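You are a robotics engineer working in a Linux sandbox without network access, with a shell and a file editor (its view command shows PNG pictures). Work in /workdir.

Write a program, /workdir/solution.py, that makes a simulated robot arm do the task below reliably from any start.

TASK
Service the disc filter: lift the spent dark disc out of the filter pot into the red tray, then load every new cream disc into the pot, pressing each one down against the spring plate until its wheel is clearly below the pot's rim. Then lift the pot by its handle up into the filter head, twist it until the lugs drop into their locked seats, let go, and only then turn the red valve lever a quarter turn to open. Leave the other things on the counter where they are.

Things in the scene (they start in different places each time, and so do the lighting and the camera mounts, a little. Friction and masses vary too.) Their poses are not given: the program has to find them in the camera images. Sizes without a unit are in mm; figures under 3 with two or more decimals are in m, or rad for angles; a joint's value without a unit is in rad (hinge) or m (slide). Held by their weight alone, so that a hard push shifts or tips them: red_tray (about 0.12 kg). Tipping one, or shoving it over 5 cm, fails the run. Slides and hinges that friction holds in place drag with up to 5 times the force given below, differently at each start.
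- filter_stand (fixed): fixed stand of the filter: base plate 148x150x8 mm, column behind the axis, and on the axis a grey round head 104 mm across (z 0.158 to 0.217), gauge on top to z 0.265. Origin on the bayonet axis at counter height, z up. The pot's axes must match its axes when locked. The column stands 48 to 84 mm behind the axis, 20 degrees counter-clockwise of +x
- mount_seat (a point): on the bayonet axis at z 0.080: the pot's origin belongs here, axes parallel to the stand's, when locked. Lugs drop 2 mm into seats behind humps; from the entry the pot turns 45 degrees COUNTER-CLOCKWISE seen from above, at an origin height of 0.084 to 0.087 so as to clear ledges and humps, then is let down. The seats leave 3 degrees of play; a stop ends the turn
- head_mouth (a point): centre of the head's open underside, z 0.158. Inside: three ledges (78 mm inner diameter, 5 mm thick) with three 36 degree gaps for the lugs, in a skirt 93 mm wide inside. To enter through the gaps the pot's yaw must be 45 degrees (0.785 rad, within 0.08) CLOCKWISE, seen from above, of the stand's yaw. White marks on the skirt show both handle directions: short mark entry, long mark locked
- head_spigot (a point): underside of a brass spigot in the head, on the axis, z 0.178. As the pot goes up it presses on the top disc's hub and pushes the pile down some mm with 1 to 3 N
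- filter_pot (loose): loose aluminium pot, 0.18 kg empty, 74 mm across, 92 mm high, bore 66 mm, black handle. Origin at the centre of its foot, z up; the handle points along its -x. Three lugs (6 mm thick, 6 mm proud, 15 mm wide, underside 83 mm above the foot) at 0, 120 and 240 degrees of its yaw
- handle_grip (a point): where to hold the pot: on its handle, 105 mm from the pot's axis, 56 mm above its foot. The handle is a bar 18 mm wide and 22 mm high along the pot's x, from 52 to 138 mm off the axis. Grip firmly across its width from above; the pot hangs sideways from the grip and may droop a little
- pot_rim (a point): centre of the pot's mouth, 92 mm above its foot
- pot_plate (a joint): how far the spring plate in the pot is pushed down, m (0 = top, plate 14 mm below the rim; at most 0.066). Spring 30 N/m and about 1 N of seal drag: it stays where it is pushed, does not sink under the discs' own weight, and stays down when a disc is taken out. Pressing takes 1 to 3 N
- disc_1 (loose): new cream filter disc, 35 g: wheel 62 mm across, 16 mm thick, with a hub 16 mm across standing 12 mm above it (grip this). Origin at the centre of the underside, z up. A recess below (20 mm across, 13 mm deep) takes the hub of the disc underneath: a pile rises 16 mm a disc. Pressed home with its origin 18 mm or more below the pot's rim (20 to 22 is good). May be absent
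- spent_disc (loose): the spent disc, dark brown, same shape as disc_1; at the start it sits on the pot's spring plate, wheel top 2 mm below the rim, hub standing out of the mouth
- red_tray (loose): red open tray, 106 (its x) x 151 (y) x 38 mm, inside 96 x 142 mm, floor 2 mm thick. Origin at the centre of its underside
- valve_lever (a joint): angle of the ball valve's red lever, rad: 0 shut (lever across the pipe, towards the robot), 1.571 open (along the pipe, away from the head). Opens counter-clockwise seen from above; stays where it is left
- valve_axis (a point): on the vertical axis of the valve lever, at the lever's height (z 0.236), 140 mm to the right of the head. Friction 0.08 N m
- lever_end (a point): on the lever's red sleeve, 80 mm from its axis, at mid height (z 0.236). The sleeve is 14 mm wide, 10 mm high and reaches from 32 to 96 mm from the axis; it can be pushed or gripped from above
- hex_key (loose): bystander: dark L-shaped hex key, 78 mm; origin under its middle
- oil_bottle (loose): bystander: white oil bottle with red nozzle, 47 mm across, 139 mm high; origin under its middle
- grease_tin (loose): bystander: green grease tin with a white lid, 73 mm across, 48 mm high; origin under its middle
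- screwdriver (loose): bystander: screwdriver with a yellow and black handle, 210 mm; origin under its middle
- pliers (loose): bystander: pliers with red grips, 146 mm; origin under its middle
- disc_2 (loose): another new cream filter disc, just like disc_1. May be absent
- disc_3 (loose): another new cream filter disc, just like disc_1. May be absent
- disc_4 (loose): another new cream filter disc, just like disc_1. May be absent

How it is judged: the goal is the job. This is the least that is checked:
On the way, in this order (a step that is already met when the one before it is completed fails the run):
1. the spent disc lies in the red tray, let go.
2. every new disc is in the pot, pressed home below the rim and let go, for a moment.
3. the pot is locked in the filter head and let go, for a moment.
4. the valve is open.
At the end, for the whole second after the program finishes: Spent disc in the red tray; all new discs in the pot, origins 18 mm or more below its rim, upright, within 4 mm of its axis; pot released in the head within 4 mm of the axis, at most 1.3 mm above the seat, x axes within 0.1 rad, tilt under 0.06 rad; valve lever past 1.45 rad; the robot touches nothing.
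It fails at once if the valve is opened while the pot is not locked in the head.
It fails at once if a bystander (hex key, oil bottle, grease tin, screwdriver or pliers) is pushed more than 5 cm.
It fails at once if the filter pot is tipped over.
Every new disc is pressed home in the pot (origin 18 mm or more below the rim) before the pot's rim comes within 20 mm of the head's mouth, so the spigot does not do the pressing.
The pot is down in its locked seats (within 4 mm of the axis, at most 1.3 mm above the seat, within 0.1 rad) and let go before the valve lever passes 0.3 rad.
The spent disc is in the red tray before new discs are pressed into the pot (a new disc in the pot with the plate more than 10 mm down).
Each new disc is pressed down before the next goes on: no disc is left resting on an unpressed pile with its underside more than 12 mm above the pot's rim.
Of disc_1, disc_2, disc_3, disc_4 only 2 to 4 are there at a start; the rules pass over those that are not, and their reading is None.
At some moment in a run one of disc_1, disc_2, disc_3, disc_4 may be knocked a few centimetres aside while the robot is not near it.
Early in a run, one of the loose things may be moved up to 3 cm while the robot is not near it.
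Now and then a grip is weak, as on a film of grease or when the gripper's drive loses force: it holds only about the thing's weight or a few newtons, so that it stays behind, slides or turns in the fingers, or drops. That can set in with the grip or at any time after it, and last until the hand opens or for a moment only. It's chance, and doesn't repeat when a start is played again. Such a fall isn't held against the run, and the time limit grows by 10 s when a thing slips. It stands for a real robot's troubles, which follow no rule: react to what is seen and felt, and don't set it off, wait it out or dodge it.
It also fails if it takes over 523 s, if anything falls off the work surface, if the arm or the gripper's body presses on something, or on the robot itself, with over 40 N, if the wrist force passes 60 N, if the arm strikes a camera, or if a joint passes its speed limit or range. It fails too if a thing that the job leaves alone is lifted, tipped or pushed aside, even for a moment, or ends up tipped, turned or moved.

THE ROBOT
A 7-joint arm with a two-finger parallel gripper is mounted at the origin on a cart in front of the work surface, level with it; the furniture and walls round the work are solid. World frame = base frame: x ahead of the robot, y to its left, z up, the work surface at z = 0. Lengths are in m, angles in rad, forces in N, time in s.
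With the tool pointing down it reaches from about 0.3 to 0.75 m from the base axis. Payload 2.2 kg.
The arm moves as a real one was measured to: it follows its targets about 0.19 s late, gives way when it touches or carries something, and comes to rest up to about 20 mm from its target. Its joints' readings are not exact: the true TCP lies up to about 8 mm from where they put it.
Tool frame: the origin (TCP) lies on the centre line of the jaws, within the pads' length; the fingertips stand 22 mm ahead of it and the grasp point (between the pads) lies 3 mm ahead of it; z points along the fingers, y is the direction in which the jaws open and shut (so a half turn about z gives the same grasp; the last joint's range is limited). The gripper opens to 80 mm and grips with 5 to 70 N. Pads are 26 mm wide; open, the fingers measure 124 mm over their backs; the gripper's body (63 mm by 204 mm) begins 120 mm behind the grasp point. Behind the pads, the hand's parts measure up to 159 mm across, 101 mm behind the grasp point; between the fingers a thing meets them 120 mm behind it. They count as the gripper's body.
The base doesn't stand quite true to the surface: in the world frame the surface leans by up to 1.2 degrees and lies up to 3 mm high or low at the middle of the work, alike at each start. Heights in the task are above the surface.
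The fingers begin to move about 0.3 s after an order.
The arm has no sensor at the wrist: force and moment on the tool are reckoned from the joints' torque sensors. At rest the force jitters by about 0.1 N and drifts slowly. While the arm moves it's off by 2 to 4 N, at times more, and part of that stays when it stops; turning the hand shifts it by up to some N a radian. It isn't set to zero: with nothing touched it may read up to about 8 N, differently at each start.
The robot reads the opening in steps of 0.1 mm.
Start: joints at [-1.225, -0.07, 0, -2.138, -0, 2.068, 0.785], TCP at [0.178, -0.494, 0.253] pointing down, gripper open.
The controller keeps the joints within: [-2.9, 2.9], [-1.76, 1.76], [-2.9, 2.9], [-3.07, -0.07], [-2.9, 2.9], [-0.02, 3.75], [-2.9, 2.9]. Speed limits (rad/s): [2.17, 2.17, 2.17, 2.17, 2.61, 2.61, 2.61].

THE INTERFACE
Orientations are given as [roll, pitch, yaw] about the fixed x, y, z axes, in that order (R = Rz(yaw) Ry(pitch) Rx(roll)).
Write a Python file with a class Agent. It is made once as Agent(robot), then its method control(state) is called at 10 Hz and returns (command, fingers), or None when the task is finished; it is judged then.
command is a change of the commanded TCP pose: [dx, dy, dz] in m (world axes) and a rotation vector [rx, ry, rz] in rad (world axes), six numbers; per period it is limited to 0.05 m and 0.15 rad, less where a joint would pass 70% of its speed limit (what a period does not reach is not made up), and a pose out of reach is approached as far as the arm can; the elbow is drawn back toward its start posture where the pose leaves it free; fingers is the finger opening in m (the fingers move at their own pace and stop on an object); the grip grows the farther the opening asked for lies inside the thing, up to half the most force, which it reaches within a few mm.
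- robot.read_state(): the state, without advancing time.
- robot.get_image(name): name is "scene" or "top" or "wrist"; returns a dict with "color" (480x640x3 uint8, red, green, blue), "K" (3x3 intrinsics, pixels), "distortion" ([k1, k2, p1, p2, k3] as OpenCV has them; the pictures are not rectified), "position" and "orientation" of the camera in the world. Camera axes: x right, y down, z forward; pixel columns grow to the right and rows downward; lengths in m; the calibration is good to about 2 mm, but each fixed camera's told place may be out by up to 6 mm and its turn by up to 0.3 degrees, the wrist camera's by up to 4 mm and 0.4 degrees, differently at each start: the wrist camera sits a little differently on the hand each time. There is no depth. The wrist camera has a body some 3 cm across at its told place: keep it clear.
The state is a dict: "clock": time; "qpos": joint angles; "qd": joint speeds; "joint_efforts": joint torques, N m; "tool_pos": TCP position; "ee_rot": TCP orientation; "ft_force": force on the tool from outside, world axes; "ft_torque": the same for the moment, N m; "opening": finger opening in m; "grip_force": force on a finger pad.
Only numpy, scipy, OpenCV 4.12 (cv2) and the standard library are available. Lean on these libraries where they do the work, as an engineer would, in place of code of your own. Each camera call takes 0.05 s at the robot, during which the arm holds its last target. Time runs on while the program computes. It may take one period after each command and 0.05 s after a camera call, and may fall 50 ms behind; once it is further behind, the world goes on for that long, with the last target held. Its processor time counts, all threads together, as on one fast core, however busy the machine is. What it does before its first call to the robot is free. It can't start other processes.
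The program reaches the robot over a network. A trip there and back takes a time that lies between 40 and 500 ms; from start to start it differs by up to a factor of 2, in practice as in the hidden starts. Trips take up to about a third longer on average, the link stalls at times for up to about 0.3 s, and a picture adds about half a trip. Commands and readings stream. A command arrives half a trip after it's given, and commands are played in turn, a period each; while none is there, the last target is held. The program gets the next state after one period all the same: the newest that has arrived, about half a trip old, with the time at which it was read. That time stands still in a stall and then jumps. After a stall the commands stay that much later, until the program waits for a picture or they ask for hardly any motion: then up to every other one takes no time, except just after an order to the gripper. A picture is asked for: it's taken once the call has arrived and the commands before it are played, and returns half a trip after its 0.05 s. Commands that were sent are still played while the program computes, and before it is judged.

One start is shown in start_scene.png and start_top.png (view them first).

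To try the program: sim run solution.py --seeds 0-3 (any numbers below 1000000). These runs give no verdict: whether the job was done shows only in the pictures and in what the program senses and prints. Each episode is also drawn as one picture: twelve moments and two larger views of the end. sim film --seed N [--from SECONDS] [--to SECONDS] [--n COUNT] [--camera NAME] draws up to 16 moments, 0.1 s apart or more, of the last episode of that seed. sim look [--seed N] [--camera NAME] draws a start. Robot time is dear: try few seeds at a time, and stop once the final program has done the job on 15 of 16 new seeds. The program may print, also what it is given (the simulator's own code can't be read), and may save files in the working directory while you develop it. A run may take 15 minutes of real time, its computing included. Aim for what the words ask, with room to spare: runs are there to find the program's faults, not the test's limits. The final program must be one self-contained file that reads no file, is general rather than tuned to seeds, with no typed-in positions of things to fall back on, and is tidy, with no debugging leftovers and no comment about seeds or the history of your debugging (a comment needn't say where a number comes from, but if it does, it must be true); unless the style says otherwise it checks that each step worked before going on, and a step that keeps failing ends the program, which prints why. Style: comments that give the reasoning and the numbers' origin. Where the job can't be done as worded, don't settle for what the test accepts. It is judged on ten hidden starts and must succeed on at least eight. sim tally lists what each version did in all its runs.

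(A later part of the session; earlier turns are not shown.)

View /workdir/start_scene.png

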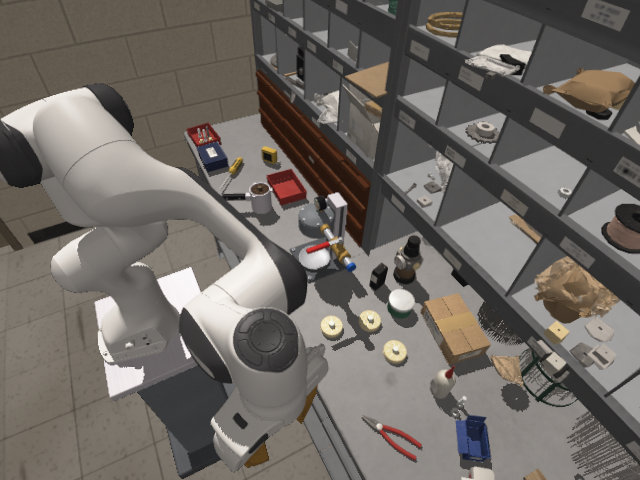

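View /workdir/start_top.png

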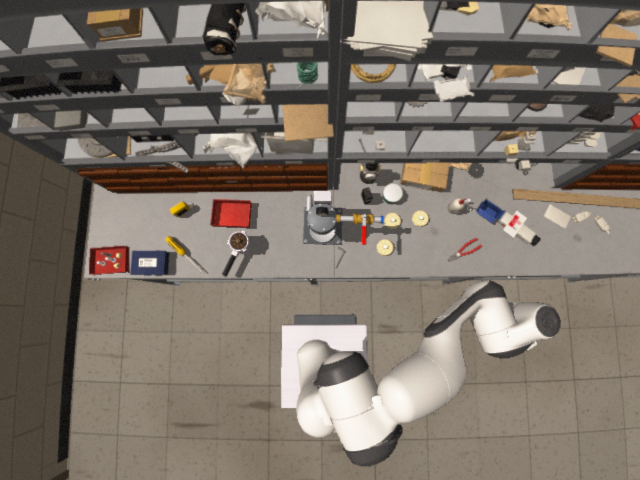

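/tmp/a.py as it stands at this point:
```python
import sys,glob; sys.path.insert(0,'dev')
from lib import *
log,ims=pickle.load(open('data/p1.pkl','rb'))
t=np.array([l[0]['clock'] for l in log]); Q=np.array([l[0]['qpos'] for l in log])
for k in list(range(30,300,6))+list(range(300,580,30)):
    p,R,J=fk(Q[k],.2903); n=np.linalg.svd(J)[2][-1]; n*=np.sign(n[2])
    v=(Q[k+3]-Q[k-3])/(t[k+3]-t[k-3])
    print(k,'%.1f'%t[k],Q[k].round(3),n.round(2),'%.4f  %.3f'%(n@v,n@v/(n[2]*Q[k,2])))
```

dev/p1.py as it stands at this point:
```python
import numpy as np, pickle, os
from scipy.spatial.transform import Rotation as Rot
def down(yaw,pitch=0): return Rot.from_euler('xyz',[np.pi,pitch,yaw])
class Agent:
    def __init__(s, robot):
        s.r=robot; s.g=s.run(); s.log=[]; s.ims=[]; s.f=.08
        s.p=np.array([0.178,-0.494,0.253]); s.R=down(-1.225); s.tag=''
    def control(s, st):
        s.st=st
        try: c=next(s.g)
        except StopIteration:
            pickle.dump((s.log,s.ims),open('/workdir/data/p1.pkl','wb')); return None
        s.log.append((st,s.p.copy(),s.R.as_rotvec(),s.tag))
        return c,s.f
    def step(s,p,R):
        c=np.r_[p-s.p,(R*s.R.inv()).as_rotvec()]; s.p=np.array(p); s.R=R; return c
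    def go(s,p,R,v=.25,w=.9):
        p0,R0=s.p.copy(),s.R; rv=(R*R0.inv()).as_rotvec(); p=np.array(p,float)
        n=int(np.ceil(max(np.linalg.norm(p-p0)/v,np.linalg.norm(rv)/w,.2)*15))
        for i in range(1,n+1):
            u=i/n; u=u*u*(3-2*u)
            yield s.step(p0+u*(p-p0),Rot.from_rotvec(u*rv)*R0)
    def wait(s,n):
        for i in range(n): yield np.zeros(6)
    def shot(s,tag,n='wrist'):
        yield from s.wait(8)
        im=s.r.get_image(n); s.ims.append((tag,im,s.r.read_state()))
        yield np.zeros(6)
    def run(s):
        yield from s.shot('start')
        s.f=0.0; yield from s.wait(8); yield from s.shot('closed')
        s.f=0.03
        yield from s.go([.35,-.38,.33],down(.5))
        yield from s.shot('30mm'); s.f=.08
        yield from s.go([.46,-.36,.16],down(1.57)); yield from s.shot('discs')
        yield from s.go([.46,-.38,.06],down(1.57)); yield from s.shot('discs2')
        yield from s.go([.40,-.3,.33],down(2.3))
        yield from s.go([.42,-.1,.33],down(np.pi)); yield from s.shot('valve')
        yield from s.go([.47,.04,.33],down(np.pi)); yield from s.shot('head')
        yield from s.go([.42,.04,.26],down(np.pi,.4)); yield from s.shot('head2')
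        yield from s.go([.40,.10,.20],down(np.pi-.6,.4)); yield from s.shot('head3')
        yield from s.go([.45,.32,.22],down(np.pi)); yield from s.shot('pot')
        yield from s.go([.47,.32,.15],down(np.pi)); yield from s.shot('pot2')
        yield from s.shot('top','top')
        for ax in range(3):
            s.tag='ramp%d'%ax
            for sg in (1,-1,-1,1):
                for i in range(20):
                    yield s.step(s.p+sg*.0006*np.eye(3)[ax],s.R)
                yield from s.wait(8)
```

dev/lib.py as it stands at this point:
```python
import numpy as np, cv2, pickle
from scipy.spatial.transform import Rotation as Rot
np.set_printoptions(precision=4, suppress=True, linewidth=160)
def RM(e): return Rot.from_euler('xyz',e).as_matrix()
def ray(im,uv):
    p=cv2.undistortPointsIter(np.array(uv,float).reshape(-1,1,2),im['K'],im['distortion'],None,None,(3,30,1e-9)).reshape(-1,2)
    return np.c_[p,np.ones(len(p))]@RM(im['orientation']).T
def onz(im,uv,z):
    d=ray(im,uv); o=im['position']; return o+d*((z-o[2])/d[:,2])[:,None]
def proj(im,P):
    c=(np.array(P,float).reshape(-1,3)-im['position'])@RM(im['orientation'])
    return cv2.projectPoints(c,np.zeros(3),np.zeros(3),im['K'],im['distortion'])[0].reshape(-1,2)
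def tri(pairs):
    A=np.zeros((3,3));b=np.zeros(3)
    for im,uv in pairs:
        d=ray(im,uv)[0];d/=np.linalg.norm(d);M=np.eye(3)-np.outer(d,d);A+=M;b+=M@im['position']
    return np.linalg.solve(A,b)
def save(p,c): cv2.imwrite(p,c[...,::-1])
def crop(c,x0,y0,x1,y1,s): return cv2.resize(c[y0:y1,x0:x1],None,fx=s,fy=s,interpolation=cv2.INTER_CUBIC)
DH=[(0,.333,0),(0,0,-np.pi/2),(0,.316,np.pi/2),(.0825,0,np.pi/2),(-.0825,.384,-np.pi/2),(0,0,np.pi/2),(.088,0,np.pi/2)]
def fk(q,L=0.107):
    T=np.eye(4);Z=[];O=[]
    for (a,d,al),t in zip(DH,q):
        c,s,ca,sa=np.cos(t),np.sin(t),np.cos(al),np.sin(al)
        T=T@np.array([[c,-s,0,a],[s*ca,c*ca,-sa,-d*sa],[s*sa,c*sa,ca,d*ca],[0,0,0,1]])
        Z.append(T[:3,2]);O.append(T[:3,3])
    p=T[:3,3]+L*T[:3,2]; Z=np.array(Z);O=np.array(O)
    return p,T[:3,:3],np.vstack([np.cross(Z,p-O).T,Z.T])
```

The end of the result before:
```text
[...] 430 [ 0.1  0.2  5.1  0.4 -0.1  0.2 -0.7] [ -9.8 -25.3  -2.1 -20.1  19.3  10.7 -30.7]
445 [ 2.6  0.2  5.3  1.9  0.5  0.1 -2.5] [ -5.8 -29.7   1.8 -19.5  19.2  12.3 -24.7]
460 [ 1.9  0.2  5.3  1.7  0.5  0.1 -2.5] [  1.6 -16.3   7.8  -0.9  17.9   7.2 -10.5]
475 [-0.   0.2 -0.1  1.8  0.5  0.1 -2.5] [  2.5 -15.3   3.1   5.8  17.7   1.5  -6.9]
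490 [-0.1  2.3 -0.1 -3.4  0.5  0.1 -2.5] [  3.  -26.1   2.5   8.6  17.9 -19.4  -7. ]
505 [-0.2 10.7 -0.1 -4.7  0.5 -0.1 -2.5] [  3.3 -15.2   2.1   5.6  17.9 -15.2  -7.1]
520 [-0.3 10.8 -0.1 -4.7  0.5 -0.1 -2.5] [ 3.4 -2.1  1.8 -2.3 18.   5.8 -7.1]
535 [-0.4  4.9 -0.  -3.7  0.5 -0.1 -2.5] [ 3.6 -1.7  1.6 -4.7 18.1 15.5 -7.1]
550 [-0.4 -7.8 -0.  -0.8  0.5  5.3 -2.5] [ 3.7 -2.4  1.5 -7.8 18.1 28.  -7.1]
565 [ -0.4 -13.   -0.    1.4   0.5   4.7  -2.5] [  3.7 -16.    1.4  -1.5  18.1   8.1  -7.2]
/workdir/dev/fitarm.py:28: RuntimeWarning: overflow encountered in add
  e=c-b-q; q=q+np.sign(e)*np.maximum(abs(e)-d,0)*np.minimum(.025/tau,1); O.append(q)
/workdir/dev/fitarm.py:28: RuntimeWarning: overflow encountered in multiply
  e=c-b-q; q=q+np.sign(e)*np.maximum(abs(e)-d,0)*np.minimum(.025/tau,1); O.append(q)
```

```bash
cd /workdir; python3 - <<'E'
s=open('dev/p1.py').read()
s=s[:s.index("    def run(s):")].replace("p1.pkl'","p2_%d.pkl'%int(s.log[0][0]['ft_force'][0]*100)")
lib=open('dev/lib.py').read()
s=lib[lib.index("DH="):].join(["import numpy as np\n","\n"])+s+'''    def run(s):
        yield from s.go([.40,-.38,.25],down(-1.3))
        yield from s.go([.50,-.33,.15],down(-1.57))
        yield from s.wait(25)
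        yield from s.shot('0')
        p0,R0=s.p.copy(),s.R; J=fk(s.st['qpos'],.2903)[2]
        amp=np.array([.03,.045,.03,.045,.045,.045,-.045])
        def at(dq):
            x=J@dq; return s.step(p0+x[:3],Rot.from_rotvec(x[3:])*R0)
        u=0
        for dith in (0,1):
          s.tag='d%d'%dith
          D=dith*np.array([.005,.016,.005,.02,.016,.018,.011])
          for sg in (1,-1,-1,1):
            for i in range(30):
                u+=sg/30; yield at(u*amp+D*(-1)**i)
            for i in range(8):
                yield at(u*amp+D*(-1)**i)
            yield at(u*amp)
            yield from s.shot('%d'%dith)
'''
open('dev/p2.py','w').write(s)
E
time sim run dev/p2.py --seeds 1-2; ls data/p2*
cat > /tmp/a.py <<'E'
import sys,glob; sys.path.insert(0,'dev')
from lib import *
img=np.full((7*240,1900,3),255,np.uint8)
for fi,f in enumerate(sorted(glob.glob('data/p2_*'))):
  log,ims=pickle.load(open(f,'rb'))
  Q=[];QC=[]
  for k in range(len(log)):
    st,p,rv,tag=log[k]; pp,R,J=fk(st['qpos'],.2903)
    if not tag: continue
    e=np.r_[p-st['tool_pos'],(Rot.from_rotvec(rv)*Rot.from_euler('xyz',st['ee_rot']).inv()).as_rotvec()]
    Q.append(st['qpos']);QC.append(st['qpos']+np.linalg.pinv(J)@e)
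  Q=np.array(Q);QC=np.array(QC)
  for j in range(7):
    for A,c in ((QC,(150,150,255)),(Q,(255,0,0))):
        y=(A[:,j]-QC[:180,j].mean())*2000
        cv2.polylines(img,[np.c_[fi*950+np.arange(len(y))*2.45,j*240+120-y].astype(np.int32)],False,c,1)
    for g in range(-5,6): cv2.line(img,(0,j*240+120+g*20),(10,j*240+120+g*20),(0,0,0))
  for k in (46,94,142,190,238,286,334,380): print(((QC-Q)[k]*1e3).round(1))
save('/tmp/a.png',img)
E
python3 /tmp/a.py
```

View /tmp/a.png

```text
seed 1: ran (52.54 s)
  peaks (forces smoothed over 0.04 s; joint_speed as a share of its limit): {'wrist_N': 1.23, 'joint_speed': 0.3}
seed 2: ran (51.93 s)
  peaks (forces smoothed over 0.04 s; joint_speed as a share of its limit): {'wrist_N': 1.23, 'joint_speed': 0.3}
seed 1 drawn, picture: /workdir/pics/film_20_1.png
seed 2 drawn, picture: /workdir/pics/film_20_2.png
2 run
data/p2_-19.pkl
data/p2_-8.pkl
[ -5.7   6.3   5.1  19.8  14.3  10.4 -19. ]
[  4.2 -33.3  -7.  -17.  -16.8 -13.3  18.6]
[  3.3 -33.2  -6.1 -16.4 -16.8 -13.3  17.6]
[ -4.5   6.    6.   19.6  18.3   9.5 -20.5]
[ -2.8  -3.3   3.2  11.2   7.2   0.1 -10.4]
[  0.5 -24.5  -1.4  -8.   -2.5  -3.    3.6]
[  1.5 -25.1  -0.9  -7.4  -2.2  -1.3   7.2]
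[ -2.5  -2.3   2.   11.8   6.5  -0.8 -10.2]
[ -5.8   6.3   5.1  19.8  14.3  10.4 -19. ]
[  4.2 -33.3  -7.  -17.  -16.8 -13.3  18.6]
[  3.3 -33.2  -6.1 -16.4 -16.8 -13.3  17.6]
[ -4.5   6.    6.   19.6  18.3   9.4 -20.6]
[ -2.9  -2.5   3.3  11.9   7.5   0.  -10.7]
[  1.6 -24.4  -1.3  -7.4  -2.2  -1.    7.8]
[  1.5 -25.   -0.9  -7.4  -2.2  -1.3   7.2]
[ -2.5  -2.3   2.   11.8   6.4  -0.8 -10.1]

real	0m50.908s
user	0m0.026s
sys	0m0.004s
```

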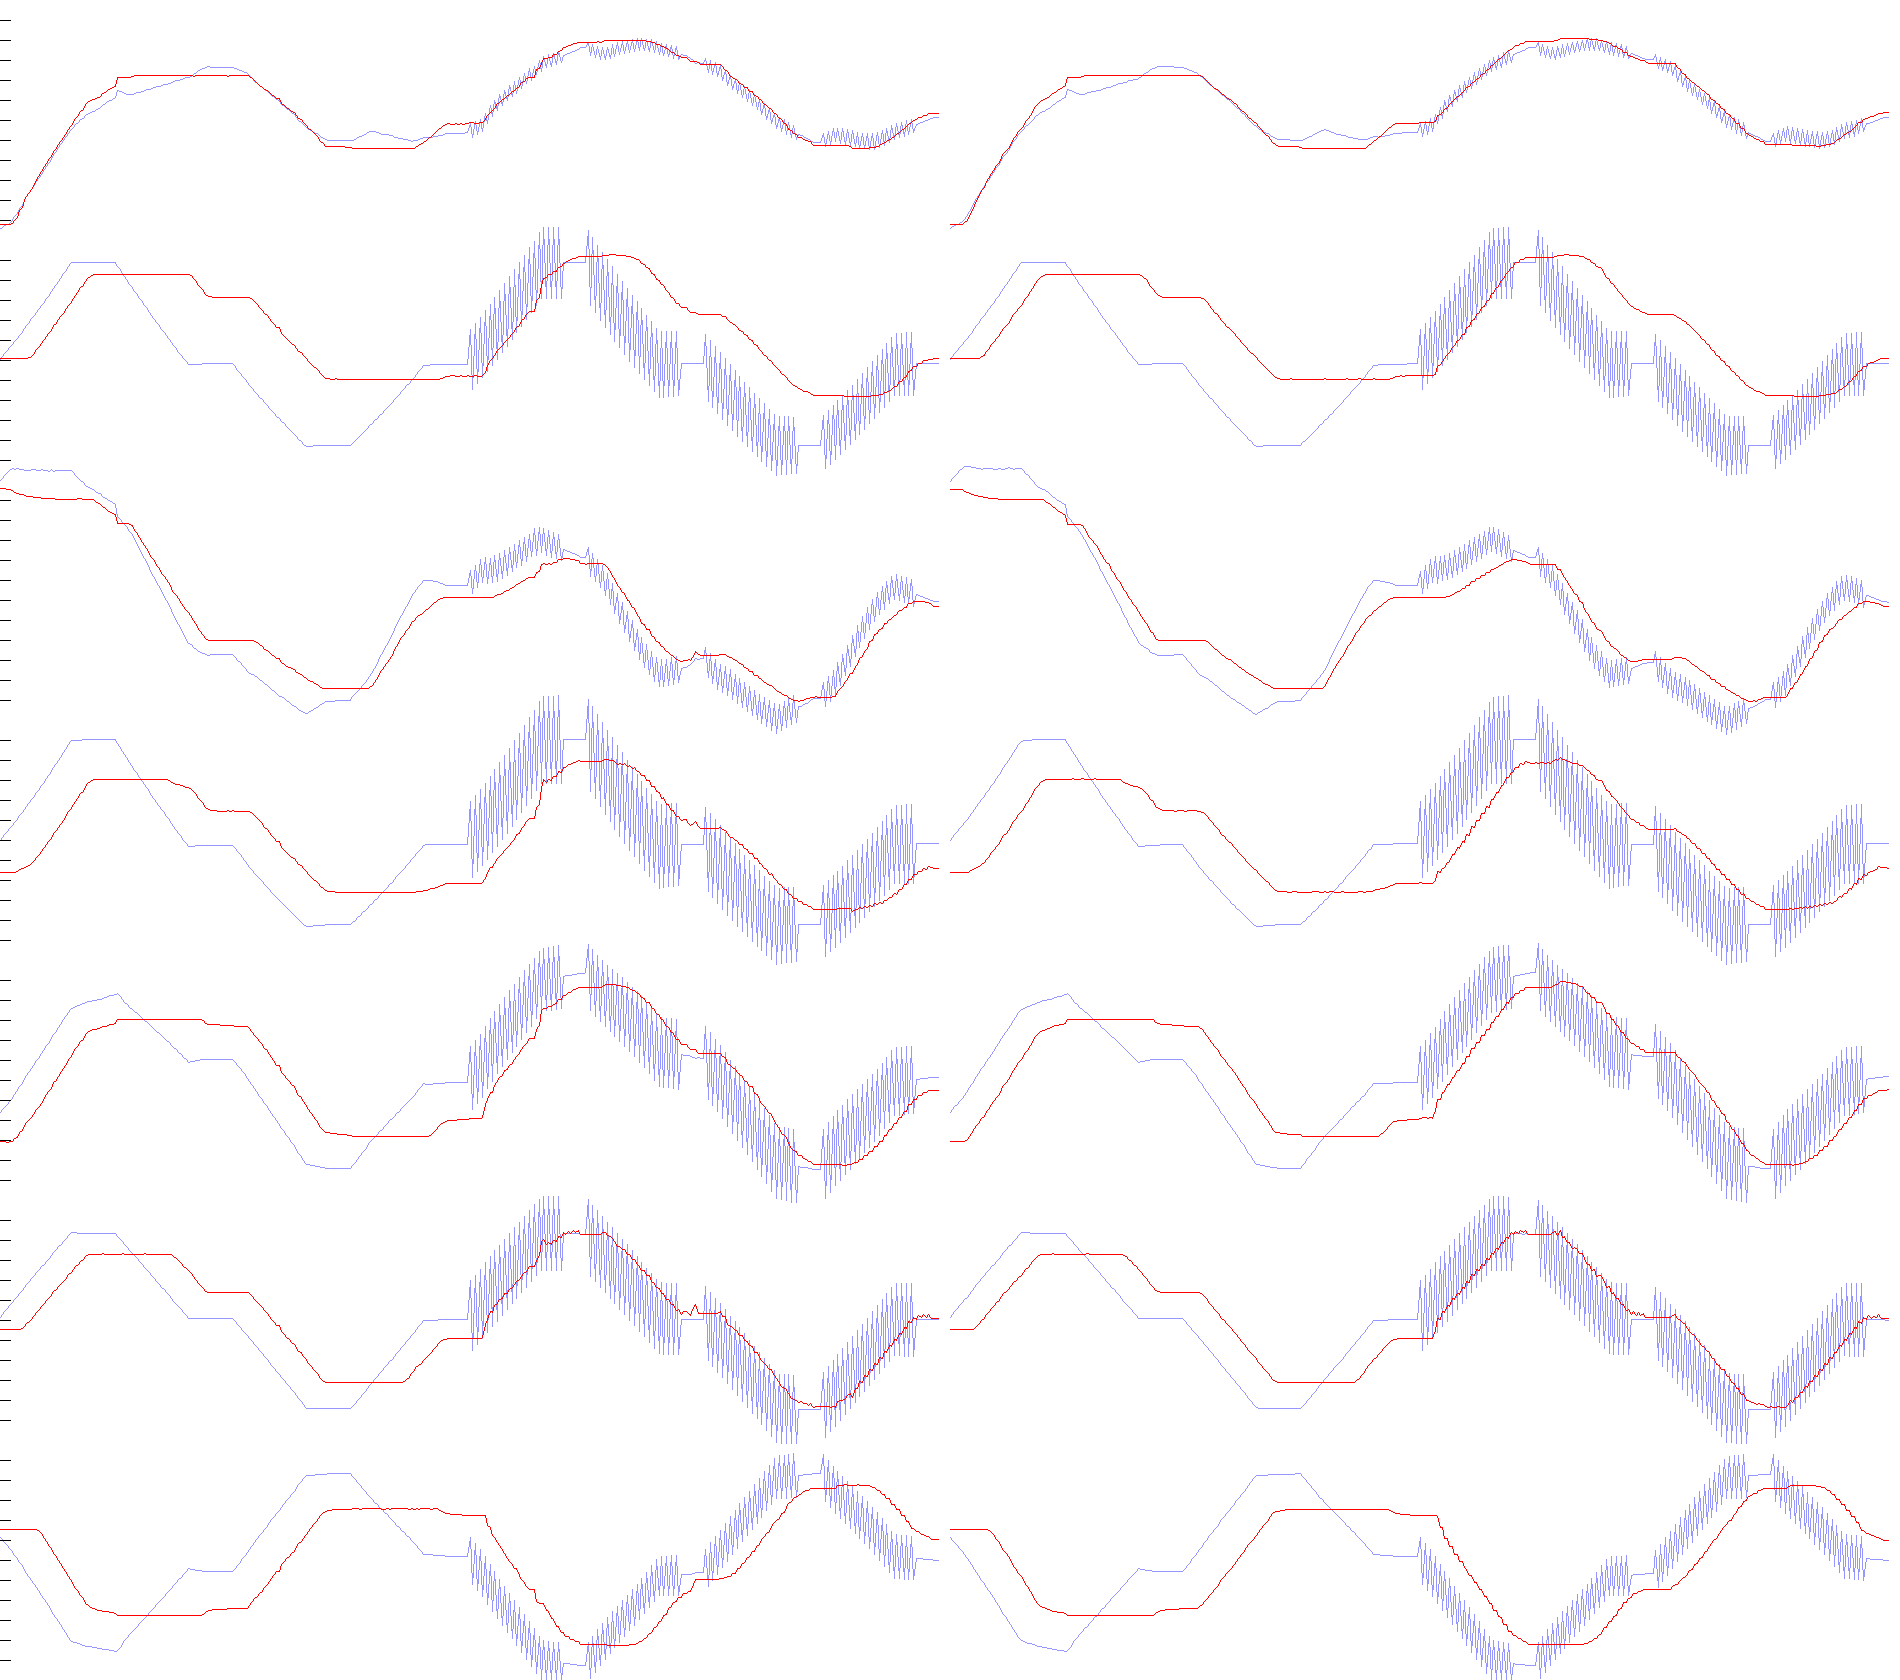

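```bash
cd /workdir; cat > dev/fitarm.py <<'E'
import sys,glob; sys.path.insert(0,'dev')
from lib import *
from scipy.optimize import least_squares
S=[]
for f,dl in (('data/p1.pkl',.56),('data/p2_-19.pkl',None),('data/p2_-8.pkl',None)):
    log,ims=pickle.load(open(f,'rb'))
    t=np.array([l[0]['clock'] for l in log]); Q=np.array([l[0]['qpos'] for l in log])
    gap=np.diff(t)>0.5; ti=np.zeros(len(t)); seg=np.r_[0,np.cumsum(gap)]
    for s_ in np.unique(seg):
        i=np.where(seg==s_)[0]; ti[i]=0.1*i+np.median(t[i]-0.1*i)
    E=[];JJ=[];V=[];VC=[];M=[]
    for k in range(8,len(log)-3):
        st,p,rv,tag=log[k]
        if tag=='d1' or seg[k-7]!=seg[k+1] or t[k+1]-t[k-1]<.1: continue
        pp,R,J=fk(st['qpos'],.2903)
        def err(k): 
            return np.r_[log[k][1]-st['tool_pos'],(Rot.from_rotvec(log[k][2])*Rot.from_euler('xyz',st['ee_rot']).inv()).as_rotvec()]
        v=(Q[k+1]-Q[k-1])/(t[k+1]-t[k-1]); e=[err(k-i) for i in range(3,8)]
        if abs(v).max()>.12 or np.abs(e[0]-e[4]-0).max()>.012 or np.abs(e[0]-2*e[2]+e[4]).max()>2e-4: continue
        S.append((len(f),J,e[2],(e[0]-e[4])/.4,v,ti[k]-t[k],st['joint_efforts']))
print(len(S))
J=np.array([s[1] for s in S]);E=np.array([s[2] for s in S]);VC=np.array([s[3] for s in S]);V=np.array([s[4] for s in S]);off=np.array([s[5] for s in S])
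fid=np.unique([s[0] for s in S],return_inverse=True)[1]
Ji=np.linalg.pinv(J); N=np.linalg.svd(J)[2][:,-1]; mv=abs(V)>.003; sg=np.sign(V)*mv
def res(x,full=False):
    Kq=x[:7];Kx=np.r_[[750]*3,[x[7]]*3];f=x[8:15];mg=x[15];g=x[16:23];dl=x[23:26];Dq=x[26:33];Dx=np.r_[[x[33]]*3,[x[34]]*3]
    e=E+VC*(dl[fid]-off)[:,None]; dq=np.einsum('nij,nj->ni',Ji,e)
    tau=Kq*dq+np.einsum('nji,nj->ni',J,Kx*e-Dx*np.einsum('nij,nj->ni',J,V))-Dq*V-mg*J[:,2]-g
    a=Kq*N*mv; r=(tau-f*sg)*mv; nu=-(a*r).sum(1)/((a*a).sum(1)+10); tau=tau+nu[:,None]*Kq*N
    r=np.where(mv,tau-f*sg,np.sign(tau)*np.maximum(abs(tau)-f,0)*[.2,1,.2,1,.2,1,.2])
    if full: return r,tau
    return np.r_[r.ravel(),(x-x0)/sc*.1]
x0=np.r_[40,30,50,25,35,25,10,15,[1]*7,3,[0]*7,0,0,0,4,6,5,5,3,2,1,37,2.]
sc=np.r_[[30]*8,[1]*7,5,[.3]*7,[.3]*3,[3]*7,30,2]
r=least_squares(res,x0,loss='soft_l1',f_scale=.05,x_scale=sc); x=r.x
print('Kq',x[:7],'Kr',x[7],'\nf',x[8:15],'mg',x[15],'\ng',x[16:23],'dl',x[23:26],'\nD',x[26:])
R_,tau=res(x,True); print(mv.sum(0),np.sqrt((R_**2).sum(0)/mv.sum(0)),np.median(abs(R_[mv])))
E
python3 dev/fitarm.py
```

```text
626
Kq [ 23.3241 157.6817 213.1026  18.8957  19.9107 114.7487   5.4039] Kr -14.394838923286935 
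f [2.1748 3.5257 9.1257 2.1548 0.8813 2.8622 0.0033] mg 13.337940874774944 
g [ 0.2351  1.7351 -0.8936 -2.1597  0.0229 -0.3912 -0.052 ] dl [-0.0439 -0.2405 -0.1794] 
D [-23.999   -3.4678   4.3809  12.4662  -2.912    1.7988   0.1767   3.0411  -2.4471]
[302 190 337 257 162 172 158] [0.483  0.5462 0.2832 0.3196 0.0823 0.2163 0.0558] 0.04322451230968927
```

```bash
cd /workdir; python3 - <<'E'
s=open('dev/p2.py').read()
s=s[:s.index("    def run(s):")].replace("p2_%d","p3_%d")+'''    def run(s):
        rng=np.random.default_rng(0)
        yield from s.go([.40,-.38,.25],down(-1.3))
        for way in ([([.52,-.35,.14],down(-1.57))],[([.38,-.3,.33],down(-1.)),([.38,.1,.33],down(-.5)),([.39,.12,.17],down(-.7,-.3))],[([.47,.31,.19],down(-.5))]):
            s.tag=''
            for p,R in way: yield from s.go(p,R)
            yield from s.wait(50)
            p0,R0=s.p.copy(),s.R; J=fk(s.st['qpos'],.2903)[2]; s.tag='id'
            for i in range(22):
                x=np.r_[rng.uniform(-.012,.012,3),rng.uniform(-.05,.05,3)]
                yield s.step(p0+x[:3],Rot.from_rotvec(x[3:])*R0)
                yield from s.wait(13)
                if i%7==0: yield from s.shot('id')
'''
open('dev/p3.py','w').write(s)
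E
time sim run dev/p3.py --seeds 11; ls data/p3*
```

```text
seed 11: ran (135.17 s)
  peaks (forces smoothed over 0.04 s; joint_speed as a share of its limit): {'wrist_N': 2.19, 'joint_speed': 0.37}
seed 11 drawn, picture: /workdir/pics/film_21_11.png
1 run
data/p3_-262.pkl

real	2m7.436s
user	0m0.011s
sys	0m0.021s
```

```bash
cd /workdir; cat > dev/fitarm.py <<'E'
import sys,glob; sys.path.insert(0,'dev')
from lib import *
from scipy.optimize import least_squares
log,ims=pickle.load(open(glob.glob('data/p3_*')[0],'rb'))
L=.2903;Rt=RM([0,0,-.785])
t=np.array([l[0]['clock'] for l in log]); Q=np.array([l[0]['qpos'] for l in log]); P=np.array([l[1] for l in log])
steps=[k for k in range(1,len(log)) if log[k][3]=='id' and np.any(P[k]!=P[k-1])]
segs=np.array(steps).reshape(3,22)
def ik(c,k):
    for it in range(3):
        pp,R,J=fk(c,L); c=c+np.linalg.pinv(J)@np.r_[log[k][1]-pp,Rot.from_matrix(Rot.from_rotvec(log[k][2]).as_matrix()@(R@Rt).T).as_rotvec()]
    return c,J
def cmds(al,nu):
    out=[]
    for si,ks in enumerate(segs):
        c,J=ik(Q[ks[0]+3],ks[0]-1); n=np.linalg.svd(J)[2][-1]; n*=np.sign(n[2]); c=c+nu[si]*n
        for a,b in zip(ks[:-1],ks[1:]):
            c,J=ik(c,a); n=np.linalg.svd(J)[2][-1]; cs=[]
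            for i in range(14):
                c=c-al*n*n[2]*c[2]*(t[b+3]-t[a+3])/1.4; cs.append(c)
            out.append((cs,Q[a+3],Q[b+3],J,log[a][0]['joint_efforts']))
    return [np.array(z) for z in zip(*out)]
cache={}
def res(x,full=False):
    key=tuple(x[-4:])
    if key not in cache: cache[key]=cmds(x[-4],x[-3:])
    C,q,q1,J,eff=cache[key]
    Kq=x[:7];Kx=np.r_[[750]*3,[x[7]]*3];f=x[8:15]+x[25]*abs(eff)*.01;mg=x[15];g=x[16:23]
    K=np.diag(Kq)+np.einsum('nki,k,nkj->nij',J,Kx,J)
    D=np.diag([4,6,5,5,3,2,1.])*x[23]+x[24]*np.einsum('nki,k,nkj->nij',J,[37,37,37,2,2,2],J)
    A=D/.1+K
    for i in range(14):
        tau=np.einsum('nij,nj->ni',K,C[:,i]-q)-mg*J[:,2]-g; dq=np.zeros_like(q)
        for it in range(12):
            for j in range(7):
                r=tau[:,j]-(A[:,j]*dq).sum(1)+A[:,j,j]*dq[:,j]
                dq[:,j]=np.sign(r)*np.maximum(abs(r)-f[:,j],0)/A[:,j,j]
        q=q+dq
    if full: return q-q1,np.einsum('nij,nj->ni',J,q-q1),eff
    return np.r_[(q-q1).ravel(),np.einsum('nij,nj->ni',J,q-q1)[:,:3].ravel()*2,(x-x0)/sc*.0005]
x0=np.r_[40,30,50,25,35,25,10,15,[1]*7,3,[0]*7,1,1,0,.045,0,0,0]
sc=np.r_[[30]*8,[1]*7,5,[.3]*7,1,1,2,.02,[.01]*3]
r=least_squares(res,x0,loss='soft_l1',f_scale=.001,x_scale=sc,max_nfev=40); x=r.x
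print('Kq',x[:7],'Kr',x[7],'\nf',x[8:15],'mg',x[15],'\ng',x[16:23],'rest',x[23:])
a,b,eff=res(x,True); print(a.std(0)*1e3,b.std(0)*1e3, eff[[0,25,50]]); print((a*1e3).round(1)[::3])
E
time python3 dev/fitarm.py
```

```text
Kq [ 69.2768  47.4045  91.1496  75.4848 113.2774  78.1995  50.5264] Kr 28.919037570034025 
f [0.9663 0.6502 1.0642 1.0127 2.6089 1.7902 1.2056] mg 7.458682526496979 
g [-0.4718 -1.0468  0.5622  1.388  -0.0401  0.8492  0.0373] rest [ 2.0749  2.4171  2.6862  0.0011 -0.0485 -0.137  -0.0445]
[5.6466 1.4389 6.2313 2.2913 2.5436 1.2231 2.2564] [1.5382 2.0253 1.0614 1.7196 2.231  4.7885] [[ -0.0427 -42.7457  -0.4131  25.5009   1.1549   3.6676  -0.2115]
 [ -2.2654 -16.6776  -3.3624  22.0082  -0.168    3.3152   0.476 ]
 [ -1.53   -37.7177  -1.7173  26.2494  -0.4699   2.9184   0.3622]]
[[ -2.2   0.7  -1.    4.3   4.5  -0.3   0.1]
 [ -0.2  -0.1  -1.3   0.8  -0.4  -2.2  -0. ]
 [ -7.5   2.    0.   -0.2  -0.7  -0.7   0. ]
 [  8.3  -0.1  -1.4  -0.   -0.1   3.5   0.8]
 [ -0.1  -0.    0.1  -1.5  -0.   -0.    0. ]
 [ -1.9  -0.7  -7.   -0.3   2.4  -0.9  -2.4]
 [ -0.8  -0.2  -3.3  -1.9  -0.4   0.1   0.9]
 [ 20.    0.7 -23.2   1.3 -10.7  -1.7   5.2]
 [ -0.5  -0.7  -1.2   1.1  -3.3  -0.    1.2]
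 [ -9.3   1.1  17.8   1.5   6.    2.   -6.6]
 [ -1.   -0.2  -5.    2.8   2.2  -2.2  -2.1]
 [-10.4   0.1   5.8  -1.    4.6   0.8  -4.5]
 [ -0.    1.3  -2.8   1.5  -0.1  -0.    0.1]
 [ 17.3   1.5 -16.7  -0.3  -8.5  -0.    2.8]
 [  7.4   0.1 -10.    0.3   0.8  -1.1   0.6]
 [  0.9   0.   -1.2  -1.4   2.3  -0.   -0. ]
 [  0.7   2.7  -1.9   5.1   0.    0.5  -0. ]
 [  0.6  -0.    3.3  -2.    1.    0.    0. ]
 [  4.7   0.2   0.8  -1.5   1.    0.4  -0. ]
 [ -3.8   2.2  11.7   0.1  -1.2   0.7  -1. ]
 [ -0.    0.9   5.4  -1.    0.8   0.5  -0. ]]

real	0m16.738s
user	0m27.739s
sys	0m0.076s
```

```bash
cd /workdir; cat > /tmp/a.py <<'E'
import sys,glob; sys.path.insert(0,'dev')
from lib import *
log,ims=pickle.load(open(glob.glob('data/p3_*')[0],'rb'))
img=np.full((7*240,1900,3),255,np.uint8)
Q=[];QC=[]
for k in range(len(log)):
    st,p,rv,tag=log[k]; pp,R,J=fk(st['qpos'],.2903)
    if not tag: continue
    e=np.r_[p-st['tool_pos'],(Rot.from_rotvec(rv)*Rot.from_euler('xyz',st['ee_rot']).inv()).as_rotvec()]
    Q.append(st['qpos']);QC.append(st['qpos']+np.linalg.pinv(J)@e)
Q=np.array(Q)[:340];QC=np.array(QC)[:340]
for j in range(7):
    for A,c in ((QC,(150,150,255)),(Q,(255,0,0))):
        y=(A[:,j]-QC[:,j].mean())*1500
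        cv2.polylines(img,[np.c_[np.arange(len(y))*5.5,j*240+120-y].astype(np.int32)],False,c,1)
    for g in range(-5,6): cv2.line(img,(0,j*240+120+g*15),(10,j*240+120+g*15),(0,0,0))
save('/tmp/a.png',img); print(QC.mean(0))
E
python3 /tmp/a.py
```

View /tmp/a.png

```text
[-0.5885  0.3523 -0.0004 -1.8788 -0.004   2.2252  1.7655]
```

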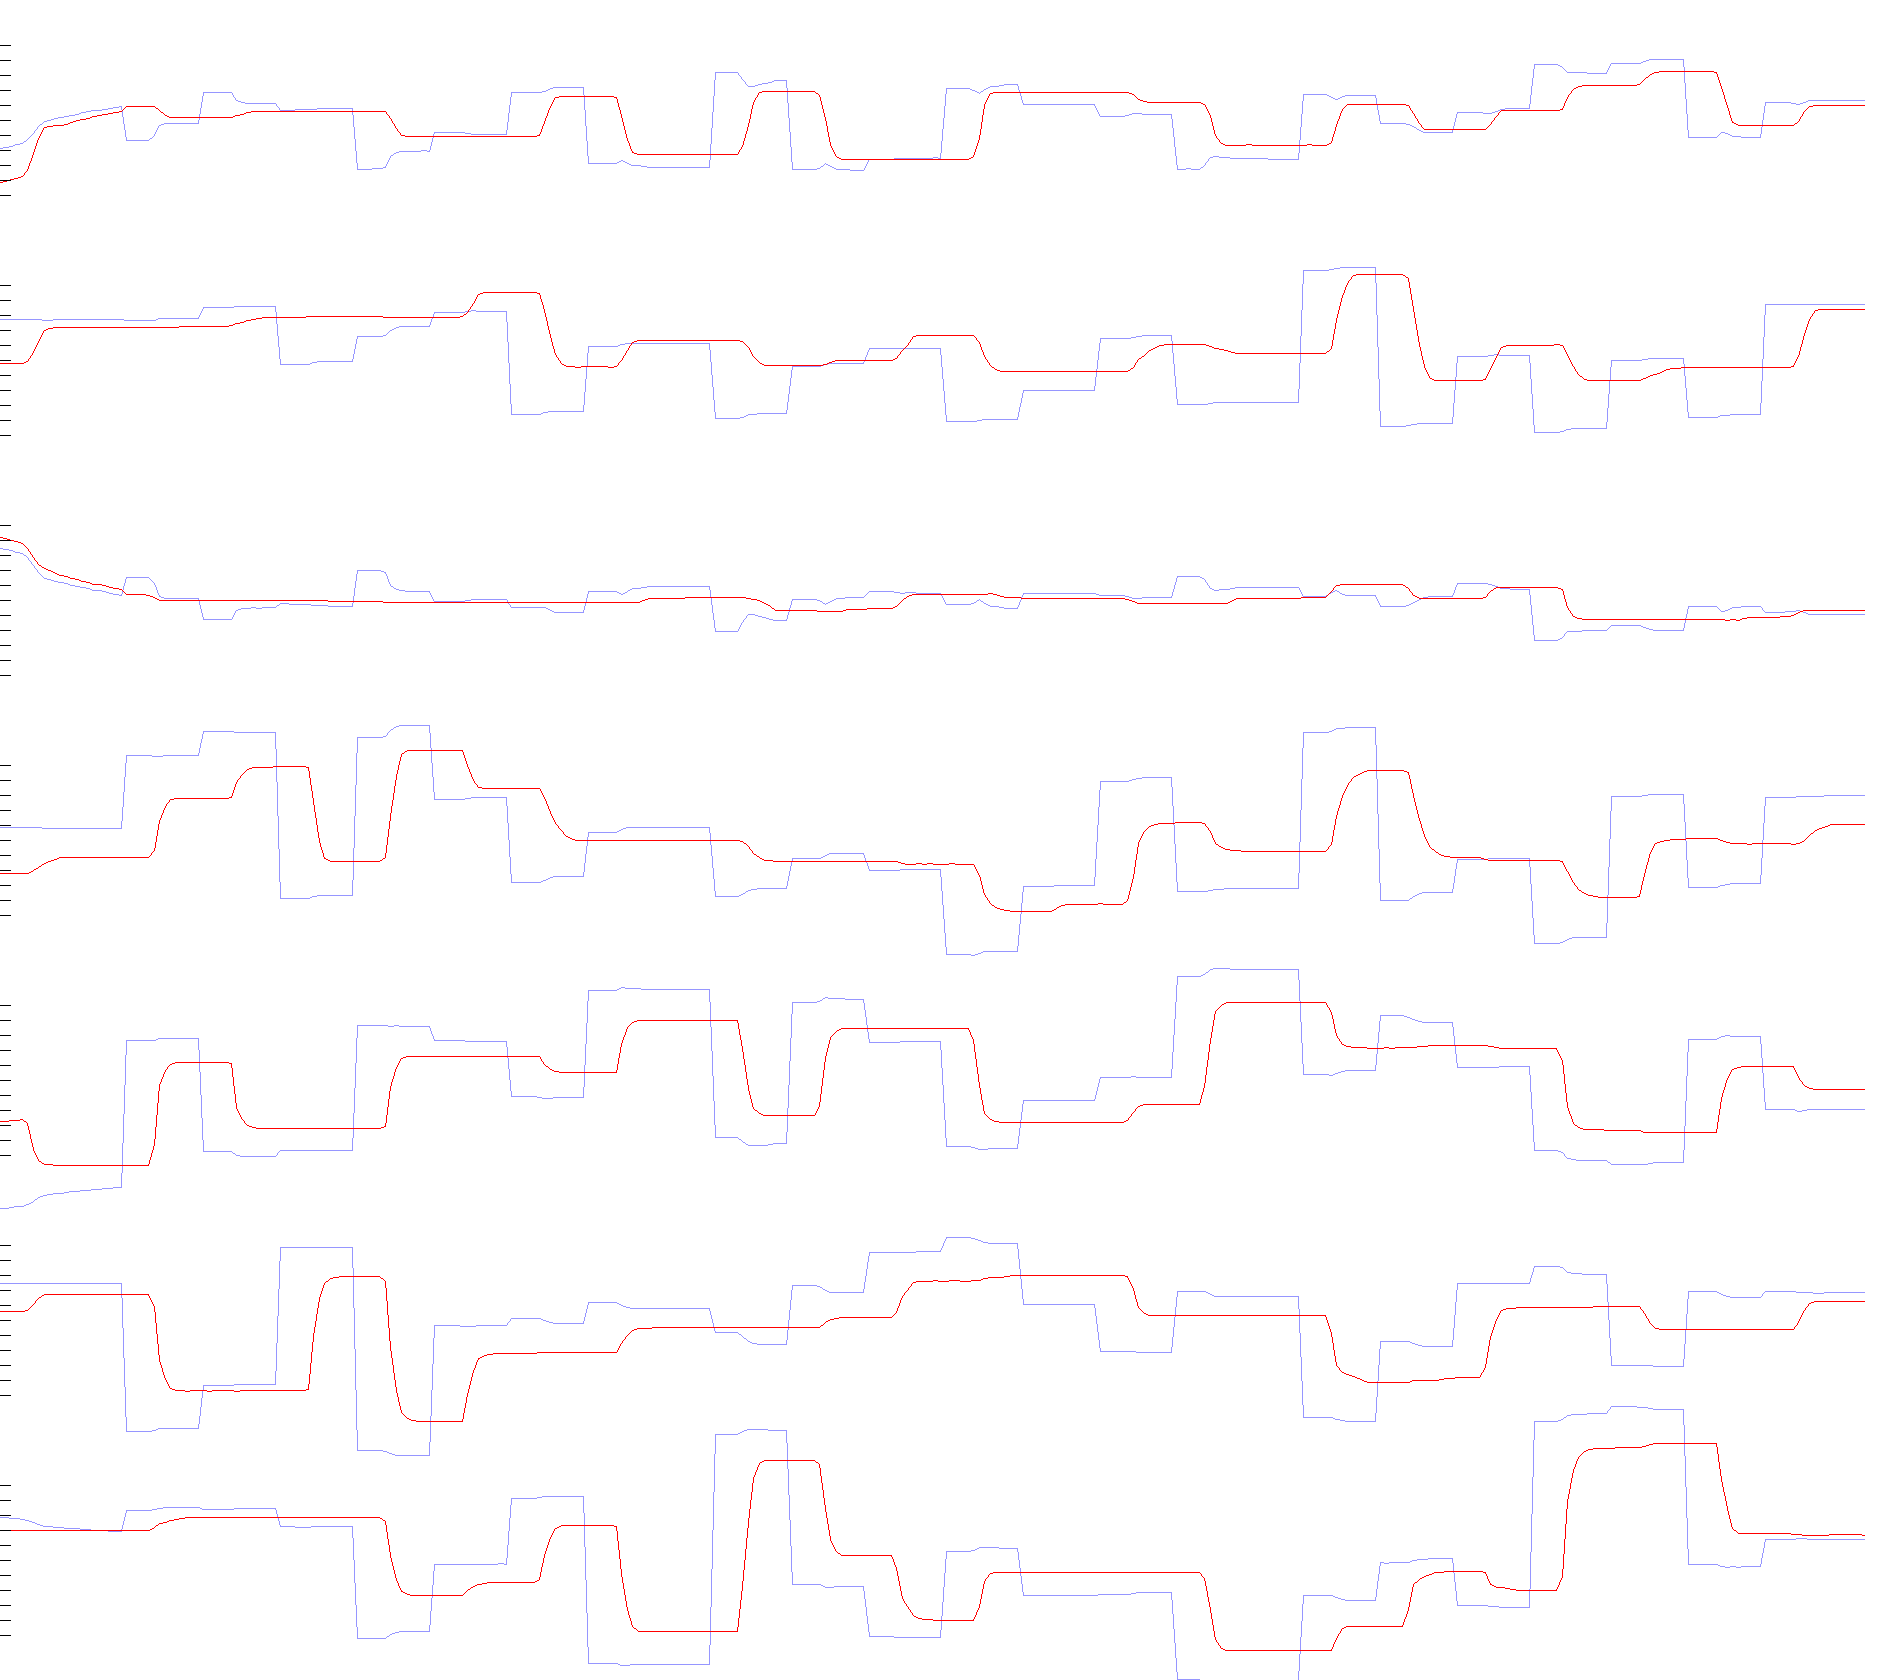

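```bash
cd /workdir; python3 - <<'E'
s=open('dev/fitarm.py').read()
s=s.replace("c,J=ik(c,a); n=np.linalg.svd(J)[2][-1]; cs=[]","c,J=ik(c,a); n=np.linalg.svd(J)[2][-1]; cs=[]; c=c-nu[3]*n*n[2]*c[2]; c=ik(c,a)[0]")
s=s.replace("c=c+nu[si]*n","c=ik(c+nu[si]*n,ks[0]-1)[0]")
s=s.replace("x[-4:]","x[-5:]").replace("cmds(x[-4],x[-3:])","cmds(x[-5],x[-4:])").replace(".045,0,0,0]",".05,0,0,0,.5]").replace("[.01]*3]","[.003]*3,1]")
s=s.replace("r=least_squares(res,x0,","r=least_squares(res,least_squares(res,x0,x_scale=sc,max_nfev=15).x,").replace("sc*.0005","sc*.001")
open('dev/fitarm.py','w').write(s)
E
time python3 dev/fitarm.py
```

```text
Kq [39.5799 38.4447 50.7088 74.4014 65.8978 68.9902 65.5601] Kr 37.62288924172684 
f [0.7164 0.5626 0.6224 0.9216 1.7936 1.6757 1.4975] mg 7.4429310200095085 
g [-0.3302 -1.061   0.4943  1.5086 -0.0415  0.9905  0.0647] rest [ 2.6744  2.5806  2.6593 -0.0107 -0.047  -0.1361 -0.0407  0.1774]
[5.2147 1.5421 5.426  2.2363 2.351  1.2101 2.4761] [1.5818 2.0587 1.114  1.7586 2.281  4.9175] [[ -0.0427 -42.7457  -0.4131  25.5009   1.1549   3.6676  -0.2115]
 [ -2.2654 -16.6776  -3.3624  22.0082  -0.168    3.3152   0.476 ]
 [ -1.53   -37.7177  -1.7173  26.2494  -0.4699   2.9184   0.3622]]
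[[ -1.8   0.7  -1.2   4.4   2.5  -0.1   0.1]
 [ -0.2  -0.1  -1.8   0.9  -2.1  -2.2  -0. ]
 [ -7.4   2.    0.   -0.    0.2  -0.7   0.4]
 [  9.9  -0.3  -3.   -0.   -0.5   3.6   0.5]
 [ -0.1  -0.    0.1  -1.4  -0.   -0.    0. ]
 [ -2.7  -0.7  -6.   -0.5   2.7  -1.   -1.8]
 [ -3.1  -0.2  -1.6  -1.8  -0.5   0.1   1.8]
 [ 14.2   0.5 -17.7   1.2  -8.7  -1.6   5.8]
 [ -1.2  -0.9  -3.9   1.3  -1.5  -0.    0.3]
 [ -6.6   1.2  11.9   1.7   7.7   2.3  -6.6]
 [  3.4  -1.2  -6.1   2.3   2.1  -2.3  -1.5]
 [ -7.    0.5   5.4  -1.    3.1   0.   -4.2]
 [ -0.    1.3  -0.1   1.5  -0.1  -0.    0.1]
 [ 19.2   1.8 -18.6  -0.1  -6.6  -0.2   3.1]
 [  4.2   0.1  -7.7   0.2   0.8  -1.1   1. ]
 [  0.6   0.   -1.2  -1.5   2.3  -0.   -0. ]
 [  1.4   2.6  -3.6   5.3   0.    0.6  -0. ]
 [  0.5  -0.    3.9  -2.4   2.8   0.    0. ]
 [  3.    0.1   3.4  -1.4   1.2   0.5  -0. ]
 [ -3.1   2.4  10.5   0.3  -2.1   0.9   1.7]
 [  0.2   0.8   6.5  -0.9   0.6   0.7  -0. ]]

real	0m30.924s
user	0m44.711s
sys	0m0.068s
```

```bash
cd /workdir; cat > dev/fitarm.py <<'E'
import sys,glob; sys.path.insert(0,'dev')
from lib import *
from scipy.optimize import least_squares
log,ims=pickle.load(open(glob.glob('data/p3_*')[0],'rb'))
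L=.2903;Rt=RM([0,0,-.785])
t=np.array([l[0]['clock'] for l in log]); Q=np.array([l[0]['qpos'] for l in log]); P=np.array([l[1] for l in log])
steps=[k for k in range(1,len(log)) if log[k][3]=='id' and np.any(P[k]!=P[k-1])]
segs=np.array(steps).reshape(3,22)
def ik(c,k):
    for it in range(3):
        pp,R,J=fk(c,L); c=c+np.linalg.pinv(J)@np.r_[log[k][1]-pp,Rot.from_matrix(Rot.from_rotvec(log[k][2]).as_matrix()@(R@Rt).T).as_rotvec()]
    return c,J
out=[]
for ks in segs:
    for a,b in zip(ks[:-1],ks[1:]):
        c,J=ik(Q[b+3],a); n=np.linalg.svd(J)[2][-1]; n*=np.sign(n[2]); out.append((c,n,Q[a+3],Q[b+3],J,log[a][0]['joint_efforts']))
C0,N,q0,q1,J,eff=[np.array(z) for z in zip(*out)]; M=len(C0)
def res(x,full=False):
    C=C0+x[27:,None]*N; q=q0
    Kq=x[:7];Kx=np.r_[[750]*3,[x[7]]*3];f=x[8:15]+x[25]*abs(eff)*.01;mg=x[15];g=x[16:23]
    K=np.diag(Kq)+np.einsum('nki,k,nkj->nij',J,Kx,J)
    D=np.diag([4,6,5,5,3,2,1.])*x[23]+x[24]*np.einsum('nki,k,nkj->nij',J,[37,37,37,2,2,2],J)
    A=D/.1+K
    for i in range(10):
        tau=np.einsum('nij,nj->ni',K,C-q)-mg*J[:,2]-g-x[26]*.01*eff; dq=np.zeros_like(q)
        for it in range(15):
            for j in range(7):
                r=tau[:,j]-(A[:,j]*dq).sum(1)+A[:,j,j]*dq[:,j]
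                dq[:,j]=np.sign(r)*np.maximum(abs(r)-f[:,j],0)/A[:,j,j]
        q=q+dq
    if full: return q-q1,np.einsum('nij,nj->ni',J,q-q1),C
    return np.r_[(q-q1).ravel(),np.einsum('nij,nj->ni',J,q-q1)[:,:3].ravel()*2,(x-x0)/sc*.001]
x0=np.r_[40,30,50,25,35,25,10,15,[1]*7,3,[0]*7,1,1,0,0,[0]*M]
sc=np.r_[[30]*8,[1]*7,5,[.5]*7,1,1,3,3,[.02]*M]
r=least_squares(res,least_squares(res,x0,x_scale=sc,max_nfev=15).x,loss='soft_l1',f_scale=.001,x_scale=sc,max_nfev=25); x=r.x
print('Kq',x[:7],'Kr',x[7],'\nf',x[8:15],'mg',x[15],'\ng',x[16:23],'rest',x[23:27])
a,b,C=res(x,True); print(a.std(0)*1e3,b.std(0)*1e3); print(np.c_[a*1e3,C[:,[0,2,4]]*1e3].round(1)[::2])
E
time python3 dev/fitarm.py
```

```text
Kq [406.7662  63.5114 405.3585  75.2323  97.0592  96.9295  31.9221] Kr 28.612637905419483 
f [0.9971 0.9553 1.8957 1.0716 2.4702 2.1252 0.8923] mg 13.972558003201184 
g [-0.6935  0.2693  1.4307 -0.0721  0.0909  0.3956 -0.0279] rest [ 0.9714  0.0397  2.674  -5.9909]
[2.0114 1.304  1.4675 2.1864 1.7104 1.0088 1.5725] [1.1711 1.2782 1.0584 1.5746 2.079  3.2391]
[[  -1.4    1.1   -0.4    4.9    3.4   -0.8    0.1 -579.4    2.8  -75.4]
 [  -0.5    2.7   -1.6    5.6   -1.8   -0.    -0.  -581.4   -1.4  -56.9]
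 [   0.    -0.5    0.8   -4.3    1.1    1.6   -2.7 -606.7    2.7   32.8]
 [  -2.9    1.7   -0.7   -0.2    0.9   -0.7   -0.3 -572.9   -1.8  -19.2]
 [  -1.3   -1.3   -1.6   -5.7   -0.6   -0.5   -0.7 -568.2   -7.6  -49.3]
 [  -0.2   -0.4   -0.3    1.4    0.     1.1    0.9 -620.2   10.7   18.9]
 [  -0.1   -0.     0.1   -1.4   -0.    -0.     0.  -574.4   -0.1  -16.4]
 [  -0.4   -0.9    0.3   -3.2    2.4    0.    -1.8 -612.6    5.8   71. ]
 [   2.2    2.9    1.2    0.7   -1.3    0.5    0.6 -595.9    0.9   34.5]
 [  -0.2   -0.2   -1.4   -1.8   -2.6    0.6    2.4 -563.3  -14.1  -61.2]
 [   0.7    0.     0.9   -1.6    0.1    0.1   -0.2 -598.9   -6.1   26.2]
 [   1.6   -0.     2.6   -1.     0.2    0.2    0.3  267.7  133.  -311.1]
 [  -4.    -1.5   -0.6    0.7   -1.1   -0.    -0.2  292.1  129.4 -361.7]
 [   0.2   -0.     0.     0.     0.4    0.    -2.2  308.4  157.1 -373.6]
 [   3.7    1.     0.6   -1.1    0.2    1.4   -0.4  321.1   82.1 -275.1]
 [  -0.2    0.    -3.8    2.8    2.9   -2.9   -1.5  306.2  147.  -363.6]
 [  -1.6   -3.1   -3.1   -0.3    0.    -0.1   -0.4  287.3  145.5 -383.6]
 [  -2.7   -1.7   -2.3    2.     0.5   -1.2   -1.8  301.1  115.6 -391.4]
 [  -0.     0.9    0.1    1.2   -0.1   -0.     0.1  309.4  102.3 -329.4]
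 [   0.8   -0.4    0.4    1.9    0.     0.1   -1.3  313.1  105.5 -326.6]
 [  -2.5   -0.2   -2.7    4.1   -0.4    0.3   -0.9  305.3  121.5 -352.9]
 [   0.     0.1   -0.1    0.4    0.2   -1.7    1.9  581.3   17.6  -47.1]
 [   2.6    5.1    1.3    0.4   -1.2    0.     1.   560.2   -4.    50.9]
 [  -0.2   -0.6    0.    -1.6    0.2    0.     2.6  579.8    2.2  -45.1]
 [  -1.     2.6   -1.     4.6    0.     0.4   -0.   570.6   -2.3   27.6]
 [   0.5   -0.5    0.5   -0.    -0.    -1.    -0.   591.9   -9.6  -19.9]
 [   0.6    0.2    0.6   -1.4   -0.     0.1    0.5  578.7   -9.3   10.4]
 [   2.    -0.     1.4   -1.4    0.     0.1   -0.   587.    -0.4  -28.4]
 [   1.6    0.     1.4   -1.7   -0.1   -1.5   -0.1  606.     6.9  -28.8]
 [  -1.     0.4   -0.9    2.6    2.3   -0.1    0.9  596.     0.1  -56.2]
 [   1.5    0.5    1.1   -0.9    0.5    0.2   -0.   594.5    5.8   -7.3]
 [  -0.1    1.2    0.     1.5    1.5   -0.    -3.   584.3   -4.2   18.4]]

real	0m21.782s
user	0m30.088s
sys	0m0.058s
```

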